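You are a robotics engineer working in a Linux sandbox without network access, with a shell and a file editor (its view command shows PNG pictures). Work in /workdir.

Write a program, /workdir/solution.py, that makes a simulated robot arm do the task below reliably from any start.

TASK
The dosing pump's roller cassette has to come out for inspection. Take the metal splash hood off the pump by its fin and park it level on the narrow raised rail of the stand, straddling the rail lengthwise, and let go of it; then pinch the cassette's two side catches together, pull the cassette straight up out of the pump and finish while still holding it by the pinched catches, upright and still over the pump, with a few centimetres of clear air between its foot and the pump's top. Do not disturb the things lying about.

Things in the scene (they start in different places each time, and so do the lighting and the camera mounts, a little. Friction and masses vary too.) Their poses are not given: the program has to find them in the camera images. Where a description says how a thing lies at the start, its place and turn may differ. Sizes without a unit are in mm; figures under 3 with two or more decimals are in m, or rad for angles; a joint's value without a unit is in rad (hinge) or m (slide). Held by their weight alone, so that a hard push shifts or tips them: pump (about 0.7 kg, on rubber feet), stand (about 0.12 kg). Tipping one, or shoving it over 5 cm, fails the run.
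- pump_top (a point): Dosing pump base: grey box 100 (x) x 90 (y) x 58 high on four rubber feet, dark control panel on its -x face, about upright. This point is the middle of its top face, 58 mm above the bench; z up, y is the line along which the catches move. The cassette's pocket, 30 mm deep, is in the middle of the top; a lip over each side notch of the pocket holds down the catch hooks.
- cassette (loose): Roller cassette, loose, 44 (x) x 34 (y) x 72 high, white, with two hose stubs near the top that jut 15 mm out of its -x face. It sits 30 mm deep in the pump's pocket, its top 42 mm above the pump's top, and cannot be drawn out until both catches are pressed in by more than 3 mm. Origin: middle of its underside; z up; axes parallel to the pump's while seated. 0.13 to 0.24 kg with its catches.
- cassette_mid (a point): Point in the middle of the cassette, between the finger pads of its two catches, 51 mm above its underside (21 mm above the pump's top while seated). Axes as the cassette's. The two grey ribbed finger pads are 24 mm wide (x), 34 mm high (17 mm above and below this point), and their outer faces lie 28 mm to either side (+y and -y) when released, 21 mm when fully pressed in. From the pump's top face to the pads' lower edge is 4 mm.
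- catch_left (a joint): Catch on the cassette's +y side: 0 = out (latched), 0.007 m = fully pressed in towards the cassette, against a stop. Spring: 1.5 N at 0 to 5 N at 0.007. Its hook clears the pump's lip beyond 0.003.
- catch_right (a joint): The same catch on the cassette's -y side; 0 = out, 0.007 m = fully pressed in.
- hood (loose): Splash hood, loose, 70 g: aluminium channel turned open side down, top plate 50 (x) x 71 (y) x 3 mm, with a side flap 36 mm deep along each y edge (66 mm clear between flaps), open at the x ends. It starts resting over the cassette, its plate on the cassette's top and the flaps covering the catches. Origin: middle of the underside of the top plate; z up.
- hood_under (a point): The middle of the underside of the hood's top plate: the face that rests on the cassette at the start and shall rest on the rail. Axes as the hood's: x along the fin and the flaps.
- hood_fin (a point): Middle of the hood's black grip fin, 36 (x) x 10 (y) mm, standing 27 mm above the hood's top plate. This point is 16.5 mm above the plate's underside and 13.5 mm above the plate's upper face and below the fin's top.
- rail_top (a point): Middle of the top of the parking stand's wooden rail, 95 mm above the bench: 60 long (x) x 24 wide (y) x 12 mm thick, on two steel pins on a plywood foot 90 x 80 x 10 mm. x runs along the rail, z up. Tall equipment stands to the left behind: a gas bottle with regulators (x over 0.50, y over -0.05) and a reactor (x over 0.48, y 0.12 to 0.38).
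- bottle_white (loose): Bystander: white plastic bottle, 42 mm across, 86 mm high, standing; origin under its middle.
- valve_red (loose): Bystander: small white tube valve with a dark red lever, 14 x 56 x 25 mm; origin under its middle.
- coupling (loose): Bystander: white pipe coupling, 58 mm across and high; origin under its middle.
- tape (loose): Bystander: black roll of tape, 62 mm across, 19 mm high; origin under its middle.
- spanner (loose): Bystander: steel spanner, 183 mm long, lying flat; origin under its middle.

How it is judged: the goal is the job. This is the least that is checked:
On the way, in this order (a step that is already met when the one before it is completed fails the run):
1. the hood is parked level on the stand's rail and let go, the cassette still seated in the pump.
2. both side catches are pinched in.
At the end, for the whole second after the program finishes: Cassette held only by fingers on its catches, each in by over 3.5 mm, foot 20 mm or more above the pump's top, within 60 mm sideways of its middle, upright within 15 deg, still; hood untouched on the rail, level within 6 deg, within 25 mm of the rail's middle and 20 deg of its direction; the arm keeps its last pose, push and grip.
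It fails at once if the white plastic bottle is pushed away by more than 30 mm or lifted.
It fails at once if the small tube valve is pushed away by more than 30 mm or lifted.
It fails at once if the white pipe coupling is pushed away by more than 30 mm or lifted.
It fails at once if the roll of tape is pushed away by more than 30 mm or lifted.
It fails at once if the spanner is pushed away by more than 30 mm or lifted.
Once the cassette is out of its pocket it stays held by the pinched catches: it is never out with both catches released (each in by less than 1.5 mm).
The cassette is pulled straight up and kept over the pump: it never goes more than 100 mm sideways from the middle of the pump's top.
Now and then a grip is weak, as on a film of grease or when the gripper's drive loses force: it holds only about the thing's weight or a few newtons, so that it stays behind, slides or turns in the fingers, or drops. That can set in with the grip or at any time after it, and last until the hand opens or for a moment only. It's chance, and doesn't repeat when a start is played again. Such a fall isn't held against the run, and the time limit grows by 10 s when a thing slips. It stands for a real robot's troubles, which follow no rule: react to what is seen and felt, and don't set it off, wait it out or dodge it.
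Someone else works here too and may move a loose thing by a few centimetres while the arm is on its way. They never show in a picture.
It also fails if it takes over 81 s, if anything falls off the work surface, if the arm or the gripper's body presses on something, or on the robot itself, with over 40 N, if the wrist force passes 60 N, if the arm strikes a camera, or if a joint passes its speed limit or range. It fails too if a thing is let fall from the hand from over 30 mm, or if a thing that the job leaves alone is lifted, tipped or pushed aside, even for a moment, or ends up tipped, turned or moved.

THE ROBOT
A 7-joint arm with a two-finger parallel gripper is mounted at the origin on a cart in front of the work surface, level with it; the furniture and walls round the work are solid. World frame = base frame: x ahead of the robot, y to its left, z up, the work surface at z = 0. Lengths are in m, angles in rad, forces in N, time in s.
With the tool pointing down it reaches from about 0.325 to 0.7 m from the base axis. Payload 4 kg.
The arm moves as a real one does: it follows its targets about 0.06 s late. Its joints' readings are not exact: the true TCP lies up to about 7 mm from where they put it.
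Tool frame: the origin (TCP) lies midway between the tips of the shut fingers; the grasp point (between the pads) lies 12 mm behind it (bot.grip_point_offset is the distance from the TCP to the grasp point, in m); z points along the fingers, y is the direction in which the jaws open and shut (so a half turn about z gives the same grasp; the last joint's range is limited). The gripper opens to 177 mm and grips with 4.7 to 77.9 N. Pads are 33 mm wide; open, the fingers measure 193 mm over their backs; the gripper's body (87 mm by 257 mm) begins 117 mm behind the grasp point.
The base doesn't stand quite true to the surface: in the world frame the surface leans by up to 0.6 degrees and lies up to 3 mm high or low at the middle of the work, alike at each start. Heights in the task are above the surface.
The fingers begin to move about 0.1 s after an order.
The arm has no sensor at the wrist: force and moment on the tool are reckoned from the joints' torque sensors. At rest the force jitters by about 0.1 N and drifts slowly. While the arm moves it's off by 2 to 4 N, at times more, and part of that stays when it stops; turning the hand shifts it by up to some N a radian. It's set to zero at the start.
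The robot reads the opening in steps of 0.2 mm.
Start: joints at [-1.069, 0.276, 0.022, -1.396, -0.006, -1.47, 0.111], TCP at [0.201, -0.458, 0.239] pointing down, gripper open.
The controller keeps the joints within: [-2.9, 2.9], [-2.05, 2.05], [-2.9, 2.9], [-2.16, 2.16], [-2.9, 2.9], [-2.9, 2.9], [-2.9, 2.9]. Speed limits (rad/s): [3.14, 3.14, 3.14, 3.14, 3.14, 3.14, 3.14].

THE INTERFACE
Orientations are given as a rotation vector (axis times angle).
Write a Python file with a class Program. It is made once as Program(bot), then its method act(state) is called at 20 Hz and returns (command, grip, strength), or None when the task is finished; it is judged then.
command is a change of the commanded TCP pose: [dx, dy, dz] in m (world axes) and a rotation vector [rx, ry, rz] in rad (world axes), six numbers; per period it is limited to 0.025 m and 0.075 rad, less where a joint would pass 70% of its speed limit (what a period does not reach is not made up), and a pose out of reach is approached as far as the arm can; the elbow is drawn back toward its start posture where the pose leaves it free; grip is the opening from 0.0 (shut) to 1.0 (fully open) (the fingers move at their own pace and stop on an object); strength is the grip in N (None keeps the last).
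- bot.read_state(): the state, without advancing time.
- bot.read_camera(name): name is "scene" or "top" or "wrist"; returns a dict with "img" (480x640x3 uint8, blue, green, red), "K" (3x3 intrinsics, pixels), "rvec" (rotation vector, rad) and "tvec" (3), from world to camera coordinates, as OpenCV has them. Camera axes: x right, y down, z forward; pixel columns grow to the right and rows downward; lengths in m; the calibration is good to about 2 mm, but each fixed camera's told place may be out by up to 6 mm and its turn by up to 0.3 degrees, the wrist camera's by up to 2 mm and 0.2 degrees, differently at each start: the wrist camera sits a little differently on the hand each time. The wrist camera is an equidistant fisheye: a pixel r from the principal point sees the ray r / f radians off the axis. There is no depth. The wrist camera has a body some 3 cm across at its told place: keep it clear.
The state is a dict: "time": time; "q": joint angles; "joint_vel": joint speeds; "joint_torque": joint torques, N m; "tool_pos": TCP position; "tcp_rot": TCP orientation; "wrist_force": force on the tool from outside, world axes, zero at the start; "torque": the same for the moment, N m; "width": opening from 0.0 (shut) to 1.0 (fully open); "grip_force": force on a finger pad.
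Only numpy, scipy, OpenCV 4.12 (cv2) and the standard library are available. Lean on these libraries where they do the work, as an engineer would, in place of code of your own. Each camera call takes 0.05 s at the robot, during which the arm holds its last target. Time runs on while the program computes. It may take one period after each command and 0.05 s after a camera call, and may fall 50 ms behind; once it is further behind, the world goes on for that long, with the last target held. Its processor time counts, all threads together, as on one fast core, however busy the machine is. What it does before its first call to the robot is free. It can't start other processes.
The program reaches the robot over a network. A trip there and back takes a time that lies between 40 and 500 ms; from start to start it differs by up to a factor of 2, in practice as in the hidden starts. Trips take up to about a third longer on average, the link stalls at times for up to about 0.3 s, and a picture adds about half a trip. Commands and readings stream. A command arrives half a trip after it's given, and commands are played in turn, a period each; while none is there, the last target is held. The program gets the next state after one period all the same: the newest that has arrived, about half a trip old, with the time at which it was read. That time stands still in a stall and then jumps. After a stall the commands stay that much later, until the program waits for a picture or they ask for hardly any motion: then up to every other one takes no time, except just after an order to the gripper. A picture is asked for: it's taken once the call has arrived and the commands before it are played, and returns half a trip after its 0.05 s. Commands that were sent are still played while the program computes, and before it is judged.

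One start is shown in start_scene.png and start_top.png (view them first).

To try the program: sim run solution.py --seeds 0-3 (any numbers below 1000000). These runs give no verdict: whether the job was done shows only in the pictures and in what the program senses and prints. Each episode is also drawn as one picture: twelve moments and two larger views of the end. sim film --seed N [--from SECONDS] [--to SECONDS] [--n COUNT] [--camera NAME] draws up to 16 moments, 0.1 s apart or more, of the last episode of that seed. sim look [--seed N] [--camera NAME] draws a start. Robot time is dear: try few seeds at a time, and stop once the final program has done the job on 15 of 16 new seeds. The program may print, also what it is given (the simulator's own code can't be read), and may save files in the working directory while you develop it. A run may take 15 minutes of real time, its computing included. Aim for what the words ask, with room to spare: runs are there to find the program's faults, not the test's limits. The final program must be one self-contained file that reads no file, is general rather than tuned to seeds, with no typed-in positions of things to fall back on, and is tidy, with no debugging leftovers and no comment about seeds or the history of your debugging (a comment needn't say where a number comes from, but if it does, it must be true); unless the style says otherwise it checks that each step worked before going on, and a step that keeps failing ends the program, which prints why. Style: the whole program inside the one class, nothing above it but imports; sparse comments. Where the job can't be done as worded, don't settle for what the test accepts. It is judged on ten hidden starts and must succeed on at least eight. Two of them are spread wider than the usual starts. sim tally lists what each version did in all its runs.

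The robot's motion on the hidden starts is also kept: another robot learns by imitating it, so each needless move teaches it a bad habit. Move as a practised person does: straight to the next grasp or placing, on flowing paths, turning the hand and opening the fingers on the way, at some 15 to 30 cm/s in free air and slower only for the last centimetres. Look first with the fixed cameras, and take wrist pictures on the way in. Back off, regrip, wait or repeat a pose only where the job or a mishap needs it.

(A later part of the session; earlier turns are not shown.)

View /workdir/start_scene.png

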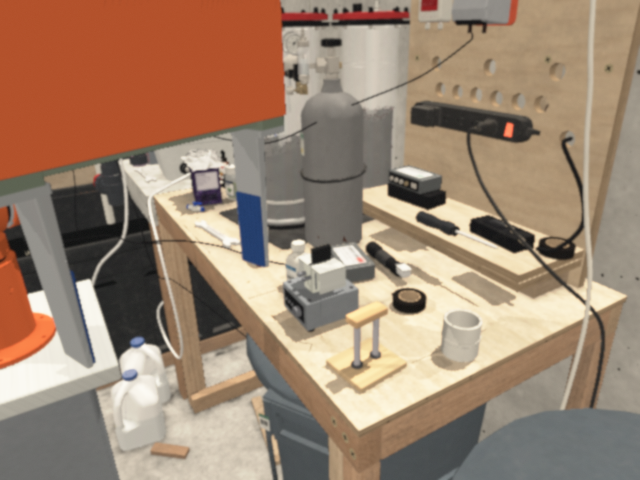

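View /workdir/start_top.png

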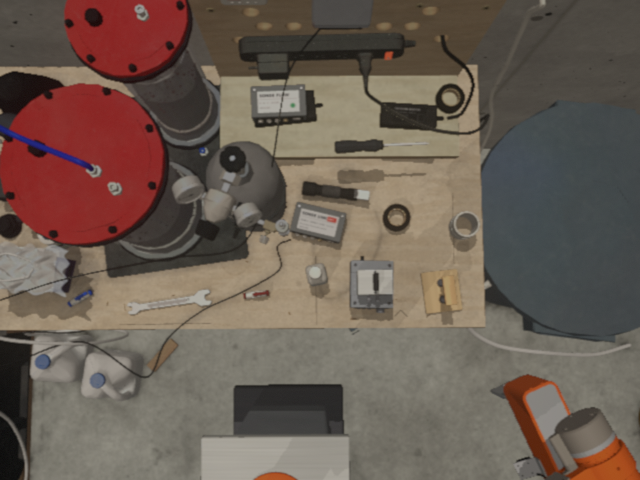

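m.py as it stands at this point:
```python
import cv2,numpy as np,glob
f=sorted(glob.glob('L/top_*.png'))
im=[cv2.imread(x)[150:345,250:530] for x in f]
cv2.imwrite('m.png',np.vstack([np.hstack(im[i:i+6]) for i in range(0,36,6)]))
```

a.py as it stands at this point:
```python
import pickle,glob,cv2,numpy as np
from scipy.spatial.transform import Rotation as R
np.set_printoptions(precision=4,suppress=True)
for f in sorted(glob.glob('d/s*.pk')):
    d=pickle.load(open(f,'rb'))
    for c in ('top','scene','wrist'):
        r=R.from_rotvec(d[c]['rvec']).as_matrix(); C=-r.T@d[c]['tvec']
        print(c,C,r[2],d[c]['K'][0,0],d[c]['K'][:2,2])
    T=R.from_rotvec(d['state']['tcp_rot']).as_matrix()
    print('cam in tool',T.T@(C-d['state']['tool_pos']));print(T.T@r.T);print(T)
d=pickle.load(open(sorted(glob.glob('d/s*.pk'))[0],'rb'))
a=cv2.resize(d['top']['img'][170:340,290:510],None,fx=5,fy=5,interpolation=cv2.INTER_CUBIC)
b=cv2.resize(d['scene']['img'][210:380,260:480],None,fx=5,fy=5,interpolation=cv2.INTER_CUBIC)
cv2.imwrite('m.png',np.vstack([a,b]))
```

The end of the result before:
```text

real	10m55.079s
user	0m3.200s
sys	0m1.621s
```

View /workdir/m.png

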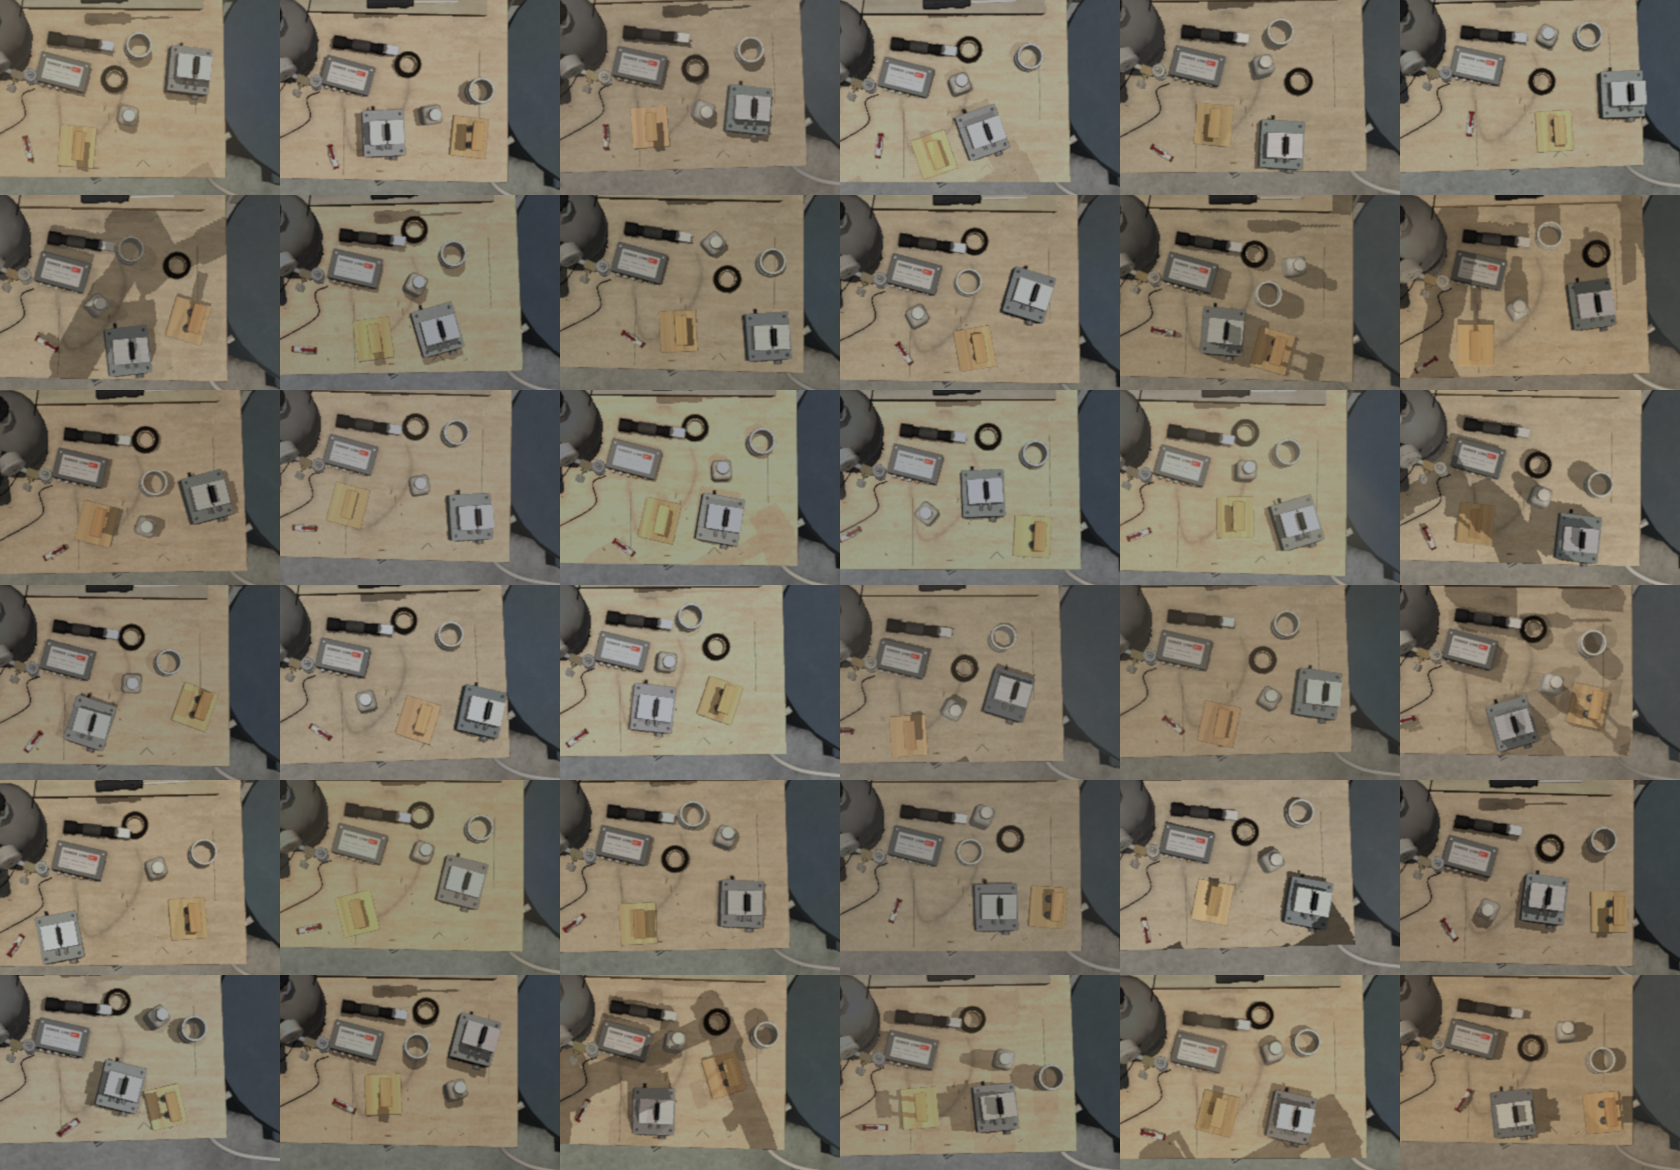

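```bash
cd /workdir; cat > m.py <<E
import cv2,numpy as np,glob
f=sorted(glob.glob('L/top_*.png'))
im=[]
for x in f:
    l=np.log(cv2.GaussianBlur(cv2.imread(x)[150:345,250:530].astype(np.float32),(0,0),.8)+8)
    y=(l[...,2]+l[...,1])/2-l[...,0]
    im.append(np.clip(y*350,0,255).astype(np.uint8))
cv2.imwrite('m.png',np.vstack([np.hstack(im[i:i+6]) for i in range(0,36,6)]))
E
python3 m.py
```

View /workdir/m.png

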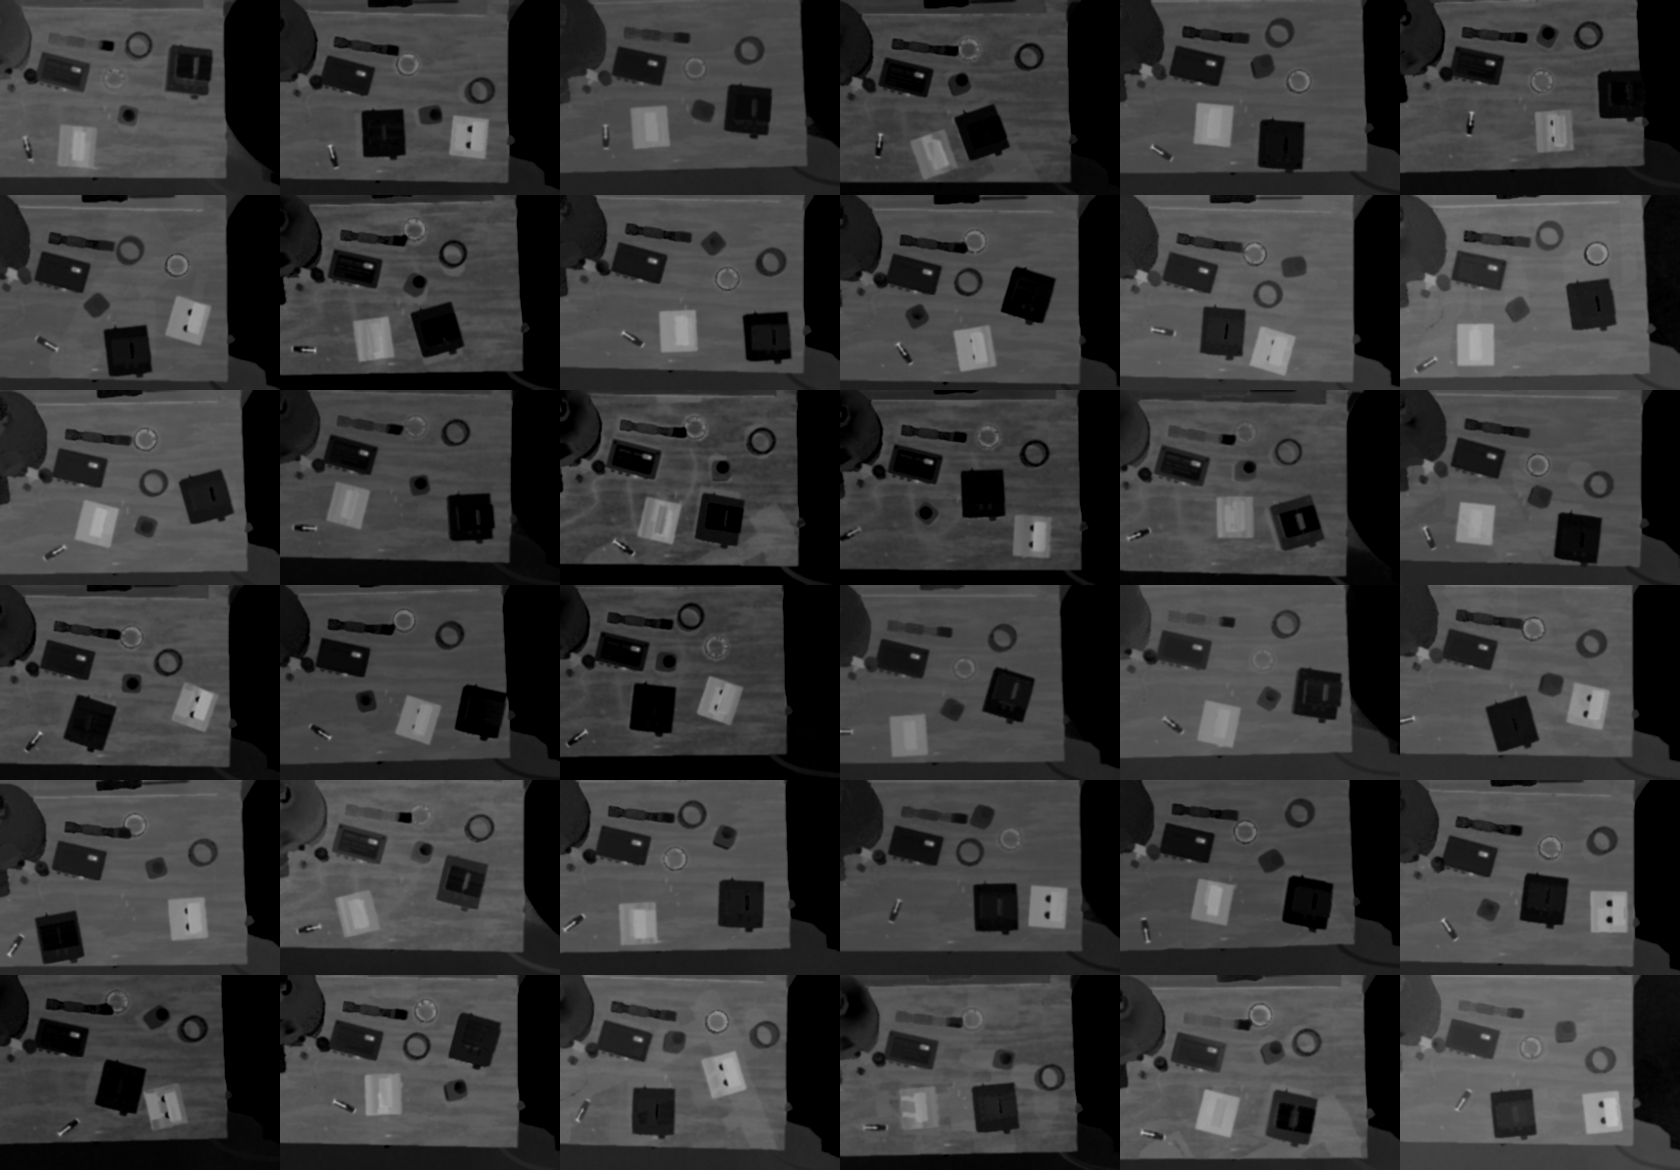

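```bash
cd /workdir; cat > p1.py <<'E'
import cv2, pickle, os, time
import numpy as np
from scipy.spatial.transform import Rotation as Rot
class Program:
    DT=.05
    PUMP=[(.058,.05,.045,1,-1),(.103,.025,.0355,0,1),(.130,.018,.005,0,-1)]
    STAND=[(.010,.045,.04,1,1),(.095,.03,.012,1,.4)]
    def __init__(s,bot):
        s.bot=bot; s.log=[]; s.pics=[]
        if bot is None: return
        s.state=bot.read_state()
        s.pos=s.state['tool_pos'].copy(); s.rot=Rot.from_rotvec(s.state['tcp_rot'])
        s.grip=1.; s.force=20
        s.gen=s.job()
    def act(s,st):
        s.state=st
        s.log.append((st,s.pos.copy(),s.grip))
        r=next(s.gen,None)
        if r is None: pickle.dump((s.log,s.pics),open('/workdir/d/r%d.pk'%len(os.listdir('/workdir/d')),'wb'))
        return r
    def look(s,n):
        c=s.bot.read_camera(n); s.pics.append((n,dict(c),s.bot.read_state()))
        return s.prep(c,n)
    def prep(s,c,n):
        c['fish']=n=='wrist'; c['R']=Rot.from_rotvec(c['rvec']).as_matrix()
        l=np.log(cv2.GaussianBlur(c['img'].astype(np.float32),(0,0),.8)+8)
        c['f']=np.dstack([l.mean(2),3*((l[...,2]+l[...,1])/2-l[...,0])])
        return c
    def project(s,c,p):
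        q=p@c['R'].T+c['tvec']; r=np.hypot(q[...,0],q[...,1])+1e-12
        k=np.arctan2(r,q[...,2])/r if c['fish'] else 1/q[...,2]
        return q[...,:2]*k[...,None]*c['K'][0,0]+c['K'][:2,2]
    def search(s,c,parts,centre,half,yaws,px=.002):
        m=int(.07/px); nx,ny=[int(h/px) for h in half]
        X,Y=np.meshgrid(centre[0]+px*np.arange(-nx-m,nx+m+1),centre[1]+px*np.arange(-ny-m,ny+m+1))
        tot=np.zeros((len(yaws),2*ny+1,2*nx+1),np.float32)
        for z,hx,hy,ch,w in parts:
            uv=s.project(c,np.dstack([X,Y,X*0+z])).astype(np.float32)
            o=cv2.remap(c['f'][...,ch],uv,None,cv2.INTER_LINEAR,borderMode=cv2.BORDER_REPLICATE)
            g=np.dstack([cv2.Sobel(o,-1,1,0),cv2.Sobel(o,-1,0,1)])/8
            g=cv2.GaussianBlur(g/(np.linalg.norm(g,axis=2,keepdims=True)+.08),(0,0),.8)
            k=int(np.hypot(hx,hy)/px)+3; k=min(k,m)
            g=g[m-k:g.shape[0]-m+k,m-k:g.shape[1]-m+k]
            u,v=np.meshgrid(*[px*np.arange(-k,k+1)]*2)
            for i,a in enumerate(yaws):
                d=np.maximum(abs(u*np.cos(a)+v*np.sin(a))-hx,abs(v*np.cos(a)-u*np.sin(a))-hy)
                t=np.clip(.5-d/px,0,1).astype(np.float32)
                t=np.dstack(np.gradient(t)[::-1]); t/=np.linalg.norm(t,axis=2).sum()
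                tot[i]+=w*cv2.matchTemplate(g,t,cv2.TM_CCORR)
        i,j,k=np.unravel_index(tot.argmax(),tot.shape)
        s.tot=tot
        return np.array([centre[0]+(k-nx)*px,centre[1]+(j-ny)*px,yaws[i]]),tot.max()/sum(abs(p[4]) for p in parts)
    def move(s,pts,yaw,v=.25):
        P=[s.pos]+[np.array(p) for p in pts]; path=[P[0]]
        for a,b in zip(P,P[1:]):
            n=max(1,int(np.ceil(np.linalg.norm(b-a)/v/s.DT))); path+=list(np.linspace(a,b,n+1)[1:])
        d=np.diff(path,axis=0); w=np.hanning(10)[1:-1]; w/=w.sum()
        d=np.stack([np.convolve(d[:,i],w) for i in range(3)],1)
        goal=Rot.from_euler('z',yaw)*Rot.from_euler('x',np.pi)
        rv=(goal*s.rot.inv()).as_rotvec(); f=np.linalg.norm(d,axis=1); f/=f.sum()
        for di,fi in zip(d,f):
            s.pos=s.pos+di
            yield np.r_[di,rv*fi],s.grip,s.force
        s.rot=goal
    def hold(s,n):
        for _ in range(n): yield np.zeros(6),s.grip,s.force
    def job(s):
        c=s.look('top'); yaws=np.radians(np.arange(-48,49,6))
        p,sc=s.search(c,s.PUMP,(.48,-.22),(.16,.26),yaws); q,sq=s.search(c,s.STAND,(.48,-.22),(.16,.26),yaws)
        print(p,sc,q,sq)
        s.grip=.04/.177
        yield from s.move([[p[0],p[1],.165]],p[2])
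        s.look('wrist')
        yield from s.hold(8)
        s.look('wrist')
        yield from s.move([[q[0],q[1],.165]],q[2])
        s.look('wrist')
        yield from s.hold(8)
E
cat > a.py <<'E'
import pickle,glob,cv2,numpy as np,time
from p1 import Program
P=Program(None)
d=pickle.load(open(sorted(glob.glob('d/s*.pk'))[0],'rb'))['top']
ims=[]
for f in sorted(glob.glob('L/top_*.png')):
    c=dict(d); c['img']=cv2.imread(f); P.prep(c,'top'); im=c['img'].copy(); o=[]
    for M in (P.PUMP,P.STAND):
        t=time.process_time()
        p,sc=P.search(c,M,(.48,-.22),(.16,.26),np.radians(np.arange(-48,49,6)))
        t=time.process_time()-t
        T=P.tot.max(0); j,k=np.unravel_index(T.argmax(),T.shape); m=T.max(); T[max(j-15,0):j+15,max(k-15,0):k+15]=0
        o+=[*p,sc,T.max()/m,t]
        for z,hx,hy,_,_ in M:
            a=p[2]; q=np.array([[p[0]+x*hx*np.cos(a)-y*hy*np.sin(a),p[1]+x*hx*np.sin(a)+y*hy*np.cos(a),z] for x,y in((1,1),(1,-1),(-1,-1),(-1,1))])
            cv2.polylines(im,[np.int32(P.project(c,q).round())],1,(0,255,0))
    print(f,np.round(o,2)); ims.append(im[150:345,250:530])
cv2.imwrite('m.png',np.vstack([np.hstack(ims[i:i+6]) for i in range(0,36,6)]))
E
python3 a.py; sim run p1.py --seeds 0,2
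```

```text
L/top_100.png [ 0.62 -0.33 -0.1   0.5   0.53  2.15  0.46 -0.09 -0.1   0.39  0.57  1.52]
L/top_101.png [ 0.49 -0.15  0.    0.51  0.47  2.31  0.48 -0.34 -0.1   0.46  0.52  1.59]
L/top_102.png [ 0.54 -0.33 -0.1   0.54  0.42  2.48  0.5  -0.12  0.1   0.43  0.6   1.66]
L/top_103.png [ 0.49 -0.23  0.31  0.5   0.48  2.53  0.44 -0.13  0.31  0.34  0.57  1.64]
L/top_104.png [ 0.46 -0.27  0.    0.55  0.47  2.5   0.5  -0.13 -0.1   0.46  0.44  1.66]
L/top_105.png [ 0.57 -0.4   0.    0.45  0.63  2.44  0.49 -0.26  0.1   0.39  0.64  1.68]
L/top_106.png [ 0.44 -0.2   0.1   0.59  0.45  2.12  0.5  -0.34 -0.31  0.48  0.54  1.62]
L/top_107.png [ 0.48 -0.26  0.31  0.54  0.42  2.44  0.46 -0.13  0.1   0.39  0.59  1.56]
L/top_108.png [ 0.47 -0.36  0.    0.54  0.42  2.49  0.48 -0.18  0.    0.47  0.54  1.55]
L/top_109.png [ 0.56 -0.33 -0.31  0.56  0.45  2.29  0.44 -0.22  0.21  0.46  0.52  1.42]
L/top_110.png [ 0.48 -0.15 -0.1   0.56  0.41  2.29  0.44 -0.26 -0.31  0.44  0.49  1.59]
L/top_111.png [ 0.53 -0.33  0.1   0.55  0.42  2.27  0.45 -0.09  0.    0.46  0.57  1.64]
L/top_112.png [ 0.54 -0.36  0.21  0.52  0.41  2.53  0.49 -0.14 -0.21  0.46  0.52  1.57]
L/top_113.png [ 0.5  -0.33  0.    0.46  0.56  2.45  0.52 -0.07 -0.21  0.38  0.55  1.67]
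L/top_114.png [ 0.5  -0.27 -0.21  0.49  0.57  2.38  0.49 -0.14 -0.21  0.32  0.75  1.64]
L/top_115.png [ 0.55 -0.23  0.    0.53  0.4   2.07  0.46 -0.34 -0.1   0.47  0.53  1.5 ]
L/top_116.png [ 0.49 -0.3   0.31  0.48  0.45  2.31  0.5  -0.18  0.    0.4   0.49  1.45]
L/top_117.png [ 0.45 -0.3  -0.1   0.49  0.47  2.32  0.49 -0.09 -0.1   0.45  0.48  1.65]
L/top_118.png [ 0.47 -0.12 -0.31  0.53  0.42  2.46  0.51 -0.35 -0.31  0.47  0.5   1.52]
L/top_119.png [ 0.5  -0.35 -0.21  0.55  0.49  2.38  0.48 -0.23 -0.31  0.45  0.5   1.57]
L/top_120.png [ 0.51 -0.13 -0.1   0.5   0.45  2.53  0.53 -0.27 -0.31  0.46  0.42  1.42]
L/top_121.png [ 0.54 -0.29 -0.31  0.54  0.39  1.84  0.45 -0.07  0.1   0.38  0.56  1.17]
L/top_122.png [ 0.54 -0.35 -0.1   0.52  0.46  2.13  0.47 -0.14 -0.21  0.41  0.54  1.6 ]
L/top_123.png [ 0.47 -0.17  0.31  0.57  0.35  2.42  0.51 -0.34 -0.21  0.47  0.44  1.69]
L/top_124.png [ 0.44 -0.06  0.21  0.52  0.41  2.11  0.48 -0.33  0.1   0.46  0.46  1.55]
L/top_125.png [ 0.55 -0.31 -0.21  0.46  0.51  2.05  0.49 -0.09  0.21  0.39  0.65  1.13]
L/top_126.png [ 0.51 -0.31  0.    0.55  0.42  1.69  0.46 -0.1   0.1   0.42  0.53  1.31]
L/top_127.png [ 0.5  -0.26  0.    0.55  0.47  1.68  0.5  -0.38 -0.1   0.48  0.45  1.15]
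L/top_128.png [ 0.51 -0.33 -0.21  0.59  0.46  1.74  0.51 -0.13 -0.21  0.48  0.45  1.21]
L/top_129.png [ 0.52 -0.23 -0.1   0.57  0.39  1.75  0.49 -0.38  0.    0.49  0.43  1.1 ]
L/top_130.png [ 0.53 -0.18 -0.21  0.54  0.37  1.72  0.49 -0.29  0.21  0.43  0.49  1.15]
L/top_131.png [ 0.63 -0.34 -0.31  0.49  0.51  1.68  0.52 -0.15  0.    0.42  0.57  1.14]
L/top_132.png [ 0.48 -0.13  0.    0.54  0.46  2.07  0.56 -0.28  0.31  0.44  0.5   1.53]
L/top_133.png [ 0.49 -0.26  0.1   0.53  0.41  2.11  0.49 -0.1   0.1   0.36  0.61  1.55]
L/top_134.png [ 0.47 -0.29 -0.21  0.57  0.48  2.35  0.48 -0.14 -0.21  0.34  0.66  1.45]
L/top_135.png [ 0.47 -0.17  0.1   0.58  0.37  2.36  0.48 -0.37  0.1   0.5   0.45  1.58]
seed 0: ran (7.93 s, 1.29 s of it while the program computed)
  peaks (forces smoothed over 0.04 s; joint_speed as a share of its limit): {'wrist_N': 2.92, 'joint_speed': 0.25}
  printed:
    [ 0.474      -0.154       0.31415927] 0.56200534 [ 0.54  -0.402  0.   ] 0.48470494
seed 2: ran (7.32 s, 0.78 s of it while the program computed)
  peaks (forces smoothed over 0.04 s; joint_speed as a share of its limit): {'wrist_N': 3.41, 'joint_speed': 0.23}; upsets: ['stand was moved 19 mm at 4.8 s']
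  printed:
    [ 0.56       -0.354      -0.31415927] 0.557874 [ 0.462      -0.09       -0.31415927] 0.45472622
seed 0 drawn, picture: /workdir/pics/film_6_0.png
seed 2 drawn, picture: /workdir/pics/film_6_2.png
2 run
```

View /workdir/m.png

```bash
cd /workdir; cat > b.py <<'E'
import pickle,glob,cv2,numpy as np
np.set_printoptions(precision=4,suppress=True,linewidth=200)
rows=[]
for f in sorted(glob.glob('d/r*.pk')):
    log,pics=pickle.load(open(f,'rb'))
    rows.append(np.hstack([cv2.resize(pics[i][1]['img'][60:380,130:510],None,fx=2.5,fy=2.5,interpolation=cv2.INTER_CUBIC) for i in (1,3)]))
for st,p,g in log: print('%.2f'%st['time'],p,st['tool_pos']-p,st['wrist_force'].round(1),'%.1f'%(st['width']*177))
cv2.imwrite('m2.png',np.vstack(rows))
E
python3 b.py
```

View /workdir/m2.png

View /workdir/pics/film_6_0.png

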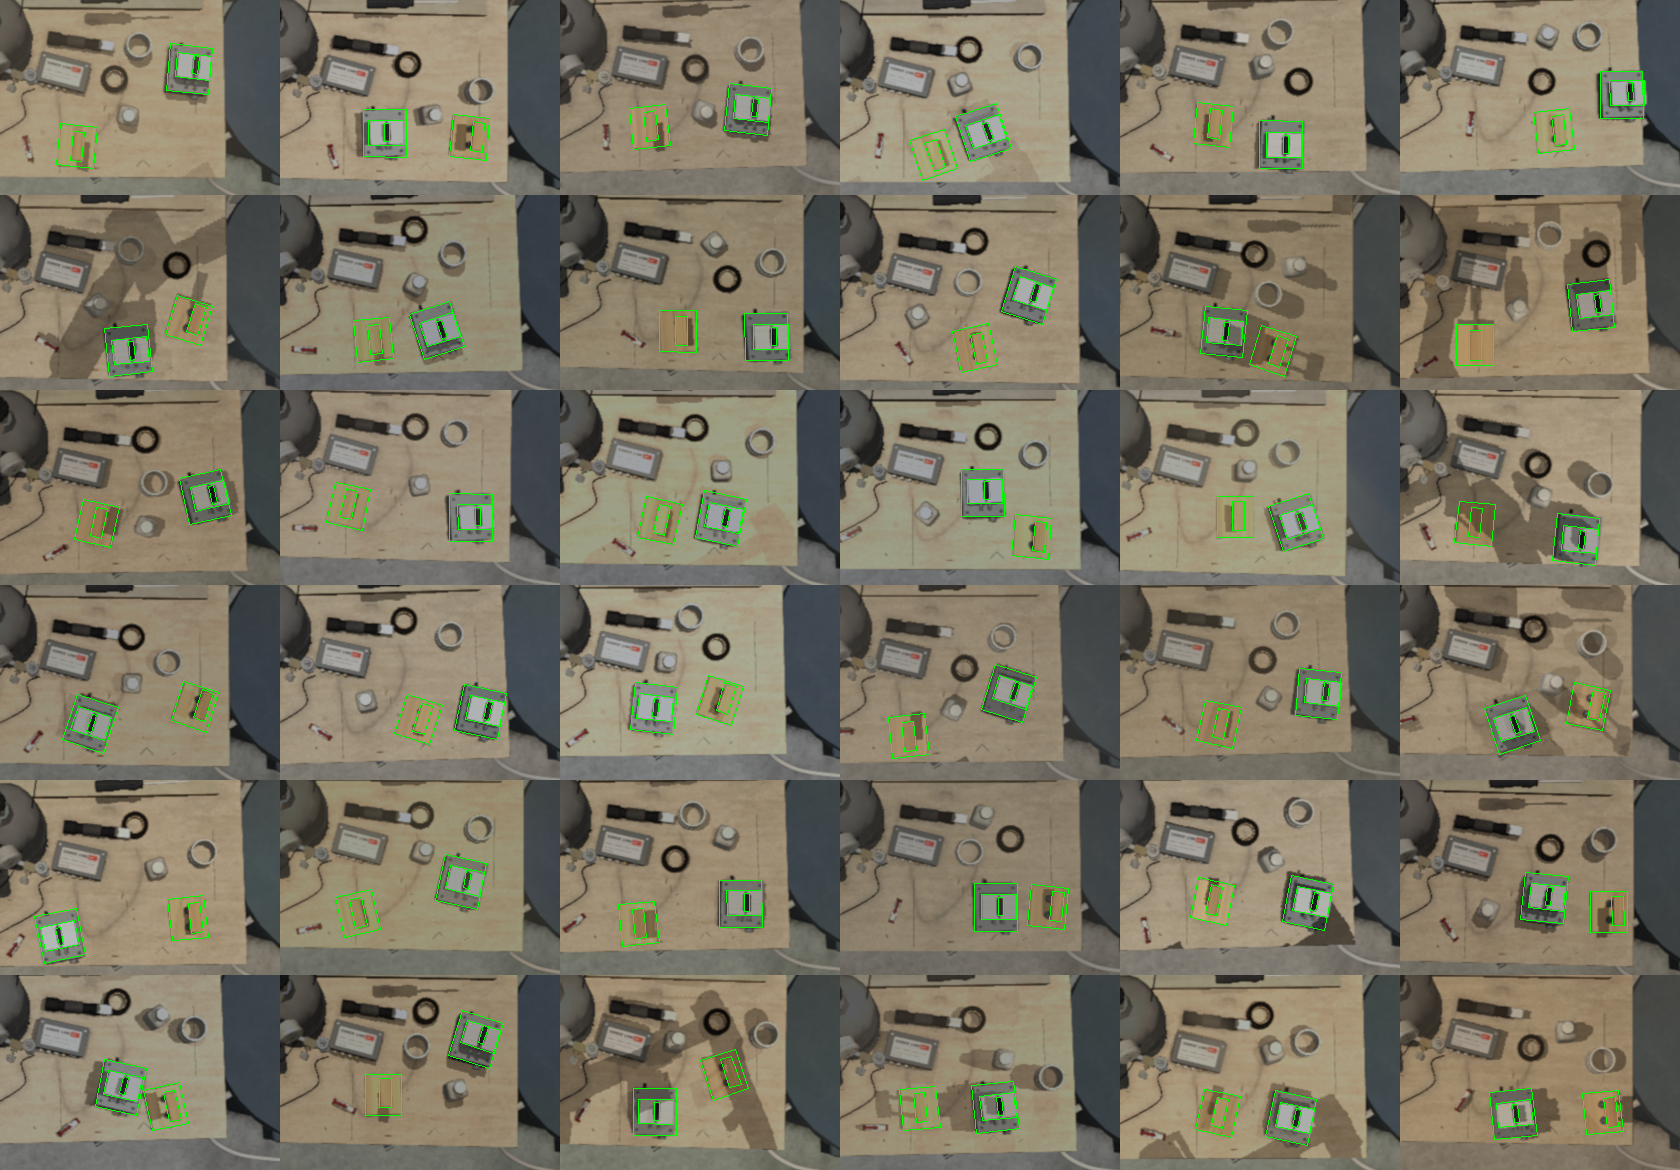

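```text
0.00 [ 0.2026 -0.4564  0.237 ] [0. 0. 0.] [0. 0. 0.] 177.0
0.99 [ 0.2029 -0.4563  0.2369] [-0.0003 -0.0001  0.0001] [ 0.5 -0.5 -0.1] 177.0
1.04 [ 0.2043 -0.4559  0.2366] [-0.0017 -0.0005  0.0004] [ 0.5 -0.6  0.1] 177.0
1.09 [ 0.2075 -0.455   0.236 ] [-0.005  -0.0014  0.001 ] [ 0.4 -0.6  0.3] 177.0
1.12 [ 0.2133 -0.4533  0.2348] [-0.0107 -0.0031  0.0022] [ 0.4 -0.6  0.2] 177.0
1.19 [ 0.2216 -0.4509  0.2331] [-0.019  -0.0054  0.0038] [ 0.2 -0.8  0.7] 174.8
1.24 [ 0.2317 -0.448   0.2311] [-0.0288 -0.0083  0.0059] [0.4 1.  1.3] 167.6
1.29 [ 0.243  -0.4448  0.2288] [-0.0392 -0.0114  0.0083] [-0.2 -0.6 -0.6] 158.6
1.33 [ 0.2545 -0.4415  0.2265] [-0.0481 -0.0133  0.0109] [-4.3  0.4  1.2] 150.5
1.39 [ 0.266  -0.4382  0.2242] [-0.0468 -0.0137  0.0117] [-1.4 -1.   0.2] 139.0
1.44 [ 0.2775 -0.4349  0.2219] [-0.045  -0.0136  0.0118] [-0.7 -0.8 -0.6] 129.1
1.49 [ 0.2891 -0.4316  0.2195] [-0.0421 -0.0125  0.0112] [-1.  -1.9  0. ] 119.1
1.53 [ 0.3006 -0.4283  0.2172] [-0.0414 -0.012   0.0108] [-0.  -1.1 -1. ] 110.9
1.59 [ 0.3121 -0.425   0.2149] [-0.0382 -0.0106  0.0094] [ 0.6 -0.7 -0.7] 99.1
1.64 [ 0.3237 -0.4217  0.2126] [-0.0399 -0.0105  0.0089] [ 0.2 -2.3  0. ] 89.2
1.69 [ 0.3352 -0.4184  0.2103] [-0.0409 -0.0106  0.0089] [-0.9 -0.8  0.1] 79.3
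1.74 [ 0.3467 -0.4151  0.2079] [-0.042  -0.0116  0.0092] [-0.6 -2.5 -0.7] 69.2
1.79 [ 0.3582 -0.4118  0.2056] [-0.0436 -0.0128  0.0096] [-1.7 -2.   0.4] 59.3
1.84 [ 0.3698 -0.4085  0.2033] [-0.0446 -0.0137  0.0096] [ 0.6 -0.7 -1.3] 49.4
1.89 [ 0.3813 -0.4052  0.201 ] [-0.0452 -0.0142  0.0097] [-1.2  0.   0.5] 43.3
1.94 [ 0.3928 -0.4019  0.1987] [-0.0447 -0.0141  0.0097] [-0.7 -1.   0.1] 41.1
1.99 [ 0.4044 -0.3986  0.1963] [-0.0443 -0.0138  0.0097] [-1.2  0.2  0. ] 40.4
2.04 [ 0.4159 -0.3953  0.194 ] [-0.0439 -0.0135  0.0098] [-0.6 -3.7 -0.9] 40.2
2.09 [ 0.4274 -0.392   0.1917] [-0.0434 -0.0131  0.0098] [-1.8 -1.8 -1.1] 40.0
2.14 [ 0.4389 -0.3887  0.1894] [-0.0427 -0.0128  0.0098] [-0.5 -0.6  0.1] 40.0
2.18 [ 0.4505 -0.3854  0.1871] [-0.0442 -0.0132  0.0102] [-0.7  0.7  0.7] 40.0
2.23 [ 0.462  -0.3821  0.1847] [-0.044  -0.0139  0.0103] [-1.5  2.  -0.6] 40.0
2.29 [ 0.4735 -0.3788  0.1824] [-0.0421 -0.0137  0.0099] [-0.3 -0.6  0.9] 40.0
2.33 [ 0.4851 -0.3755  0.1801] [-0.0442 -0.0143  0.0103] [ 0.7 -1.1 -0.7] 40.0
2.39 [ 0.4966 -0.3722  0.1778] [-0.0423 -0.0137  0.0099] [ 1.1 -1.3  0. ] 40.0
2.43 [ 0.5081 -0.3689  0.1754] [-0.0442 -0.0143  0.0102] [-1.2 -0.5 -2.3] 40.0
2.49 [ 0.5196 -0.3656  0.1731] [-0.0423 -0.0137  0.0099] [-0.5 -0.  -0.7] 40.0
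2.53 [ 0.5309 -0.3623  0.1709] [-0.044  -0.0141  0.0102] [-0.5  0.4 -1.8] 40.0
2.59 [ 0.541  -0.3594  0.1688] [-0.0407 -0.0131  0.0095] [-0.6 -0.8  1.2] 40.0
2.64 [ 0.5493 -0.3571  0.1672] [-0.0374 -0.0121  0.0088] [-0.5 -0.5 -0.8] 40.0
2.67 [ 0.5551 -0.3554  0.166 ] [-0.0355 -0.0116  0.0084] [-0.3 -0.3  0.2] 40.0
2.74 [ 0.5583 -0.3545  0.1653] [-0.024 -0.008  0.006] [ 0.7  0.7 -1. ] 40.0
2.79 [ 0.5597 -0.3541  0.1651] [-0.0156 -0.0053  0.0041] [ 0.2 -0.7  0.9] 40.0
2.84 [ 0.56  -0.354  0.165] [-0.0083 -0.0029  0.0024] [ 0.8 -0.9 -2.8] 40.0
3.13 [ 0.56  -0.354  0.165] [-0.001  -0.0011  0.0013] [ 0.5 -0.9 -0.5] 40.0
3.19 [ 0.56  -0.354  0.165] [-0.0011 -0.0012  0.0014] [ 0.9 -1.1  0.1] 40.0
3.24 [ 0.56  -0.354  0.165] [-0.0012 -0.0011  0.0014] [ 1.7 -0.6 -0. ] 40.0
3.29 [ 0.56  -0.354  0.165] [-0.0017 -0.0018  0.0015] [ 1.7 -1.   0.3] 40.0
3.34 [ 0.56  -0.354  0.165] [-0.0022 -0.0025  0.0016] [ 2.  -0.8  0.8] 40.0
3.39 [ 0.56  -0.354  0.165] [-0.0024 -0.0027  0.0018] [ 2.9 -0.7  0.3] 40.0
3.44 [ 0.56  -0.354  0.165] [-0.0024 -0.0027  0.0021] [ 2.  -0.6  0.1] 40.0
3.49 [ 0.56  -0.354  0.165] [-0.0023 -0.0025  0.0021] [ 1.9 -1.3  0.7] 40.0
3.78 [ 0.5599 -0.3537  0.165 ] [-0.0019 -0.0021  0.0017] [ 1.3 -1.   1.6] 40.0
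3.83 [ 0.5594 -0.3523  0.165 ] [-0.0014 -0.0034  0.0017] [ 1.1 -0.9  1.8] 40.0
3.88 [ 0.5582 -0.3491  0.165 ] [-0.0002 -0.0066  0.0016] [ 1.3 -0.9  2. ] 40.0
3.93 [ 0.556  -0.3433  0.165 ] [ 0.0018 -0.0123  0.0016] [ 0.9 -0.7  2.2] 40.0
3.98 [ 0.553  -0.3351  0.165 ] [ 0.0047 -0.0202  0.0016] [ 1.  -0.6  1.4] 40.0
4.03 [ 0.5492 -0.325   0.165 ] [ 0.0071 -0.0287  0.0002] [ 2.9 -2.3 -0.7] 40.0
4.08 [ 0.5451 -0.3138  0.165 ] [ 0.0081 -0.0373 -0.001 ] [ 1.2 -1.6  0.3] 40.0
4.12 [ 0.5408 -0.3023  0.165 ] [ 0.0085 -0.0454 -0.0012] [-1.1 -1.8  0.4] 40.0
4.18 [ 0.5366 -0.2909  0.165 ] [ 0.0081 -0.0478 -0.001 ] [-2.2 -2.3  1.7] 40.0
4.23 [ 0.5323 -0.2794  0.165 ] [ 0.0092 -0.0477 -0.0007] [ 0.5 -0.6 -0. ] 40.0
4.28 [ 0.528  -0.2679  0.165 ] [ 0.0105 -0.0463 -0.0004] [ 1.6  0.1 -0. ] 40.0
4.33 [ 0.5238 -0.2564  0.165 ] [ 0.0123 -0.0439 -0.0002] [ 3.6 -0.4 -0.2] 40.0
4.38 [ 0.5195 -0.245   0.165 ] [ 0.0139 -0.0442 -0.0001] [ 1.9 -1.2  0.2] 40.0
4.43 [ 0.5153 -0.2335  0.165 ] [ 0.0136 -0.042   0.0002] [-0.6  1.3  0.4] 40.0
4.48 [ 0.511 -0.222  0.165] [ 0.014  -0.0441  0.0001] [ 1.8 -1.4 -1.8] 40.0
4.53 [ 0.5067 -0.2105  0.165 ] [ 0.0135 -0.0452  0.0003] [-1.  -1.6  2.5] 40.0
4.58 [ 0.5025 -0.199   0.165 ] [ 0.0132 -0.0458  0.0004] [-0.1 -0.2 -0.3] 40.0
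4.62 [ 0.4982 -0.1876  0.165 ] [ 0.014  -0.0477  0.0005] [-1.2 -1.8 -0.3] 40.0
4.68 [ 0.494  -0.1761  0.165 ] [ 0.0135 -0.0454  0.0006] [-0.4 -2.6  1.6] 40.0
4.73 [ 0.4897 -0.1646  0.165 ] [ 0.0138 -0.0448  0.0007] [ 1.3 -0.1  0.8] 40.0
4.78 [ 0.4854 -0.1531  0.165 ] [ 0.0142 -0.0439  0.0008] [ 0.5 -0.8 -0.4] 40.0
4.83 [ 0.4812 -0.1417  0.165 ] [ 0.0145 -0.0433  0.0009] [ 0.9 -1.1  0.4] 40.0
4.87 [ 0.4769 -0.1302  0.165 ] [ 0.0158 -0.0473  0.0009] [ 1.  -0.7 -0.4] 40.0
4.92 [ 0.4728 -0.119   0.165 ] [ 0.0149 -0.0453  0.001 ] [-0.7 -1.1  0. ] 40.0
4.98 [ 0.469  -0.1089  0.165 ] [ 0.0137 -0.042   0.0011] [ 1.6 -0.1 -0.6] 40.0
5.03 [ 0.466  -0.1007  0.165 ] [ 0.0132 -0.0406  0.0012] [ 0.8 -0.7 -1.6] 40.0
5.08 [ 0.4638 -0.0949  0.165 ] [ 0.0105 -0.033   0.0013] [ 1.6 -0.2 -1.7] 40.0
5.13 [ 0.4626 -0.0917  0.165 ] [ 0.0076 -0.0253  0.0014] [-0.5 -1.2  1. ] 40.0
5.18 [ 0.4621 -0.0903  0.165 ] [ 0.0043 -0.0169  0.0015] [-0.4  0.6 -0.9] 40.0
5.22 [ 0.462 -0.09   0.165] [ 0.002  -0.0117  0.0016] [-0.4 -0.7  0. ] 40.0
5.53 [ 0.462 -0.09   0.165] [-0.0023 -0.0019  0.0014] [-1.5  0.1  0.7] 40.0
5.58 [ 0.462 -0.09   0.165] [-0.0023 -0.002   0.0014] [-1.7  0.1  1.1] 40.0
5.63 [ 0.462 -0.09   0.165] [-0.0022 -0.0019  0.0014] [-1.5 -0.1  1.1] 40.0
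5.68 [ 0.462 -0.09   0.165] [-0.0022 -0.0019  0.0014] [-1.1 -0.3  1.1] 40.0
5.72 [ 0.462 -0.09   0.165] [-0.0022 -0.002   0.0014] [-0.7 -0.4  1.5] 40.0
5.78 [ 0.462 -0.09   0.165] [-0.0024 -0.0019  0.0014] [-0.8 -0.1  2.2] 40.0
5.83 [ 0.462 -0.09   0.165] [-0.0027 -0.0019  0.0014] [-1.  -0.6  2.3] 40.0
5.88 [ 0.462 -0.09   0.165] [-0.0029 -0.0019  0.0014] [-0.9 -0.7  2. ] 40.0
```

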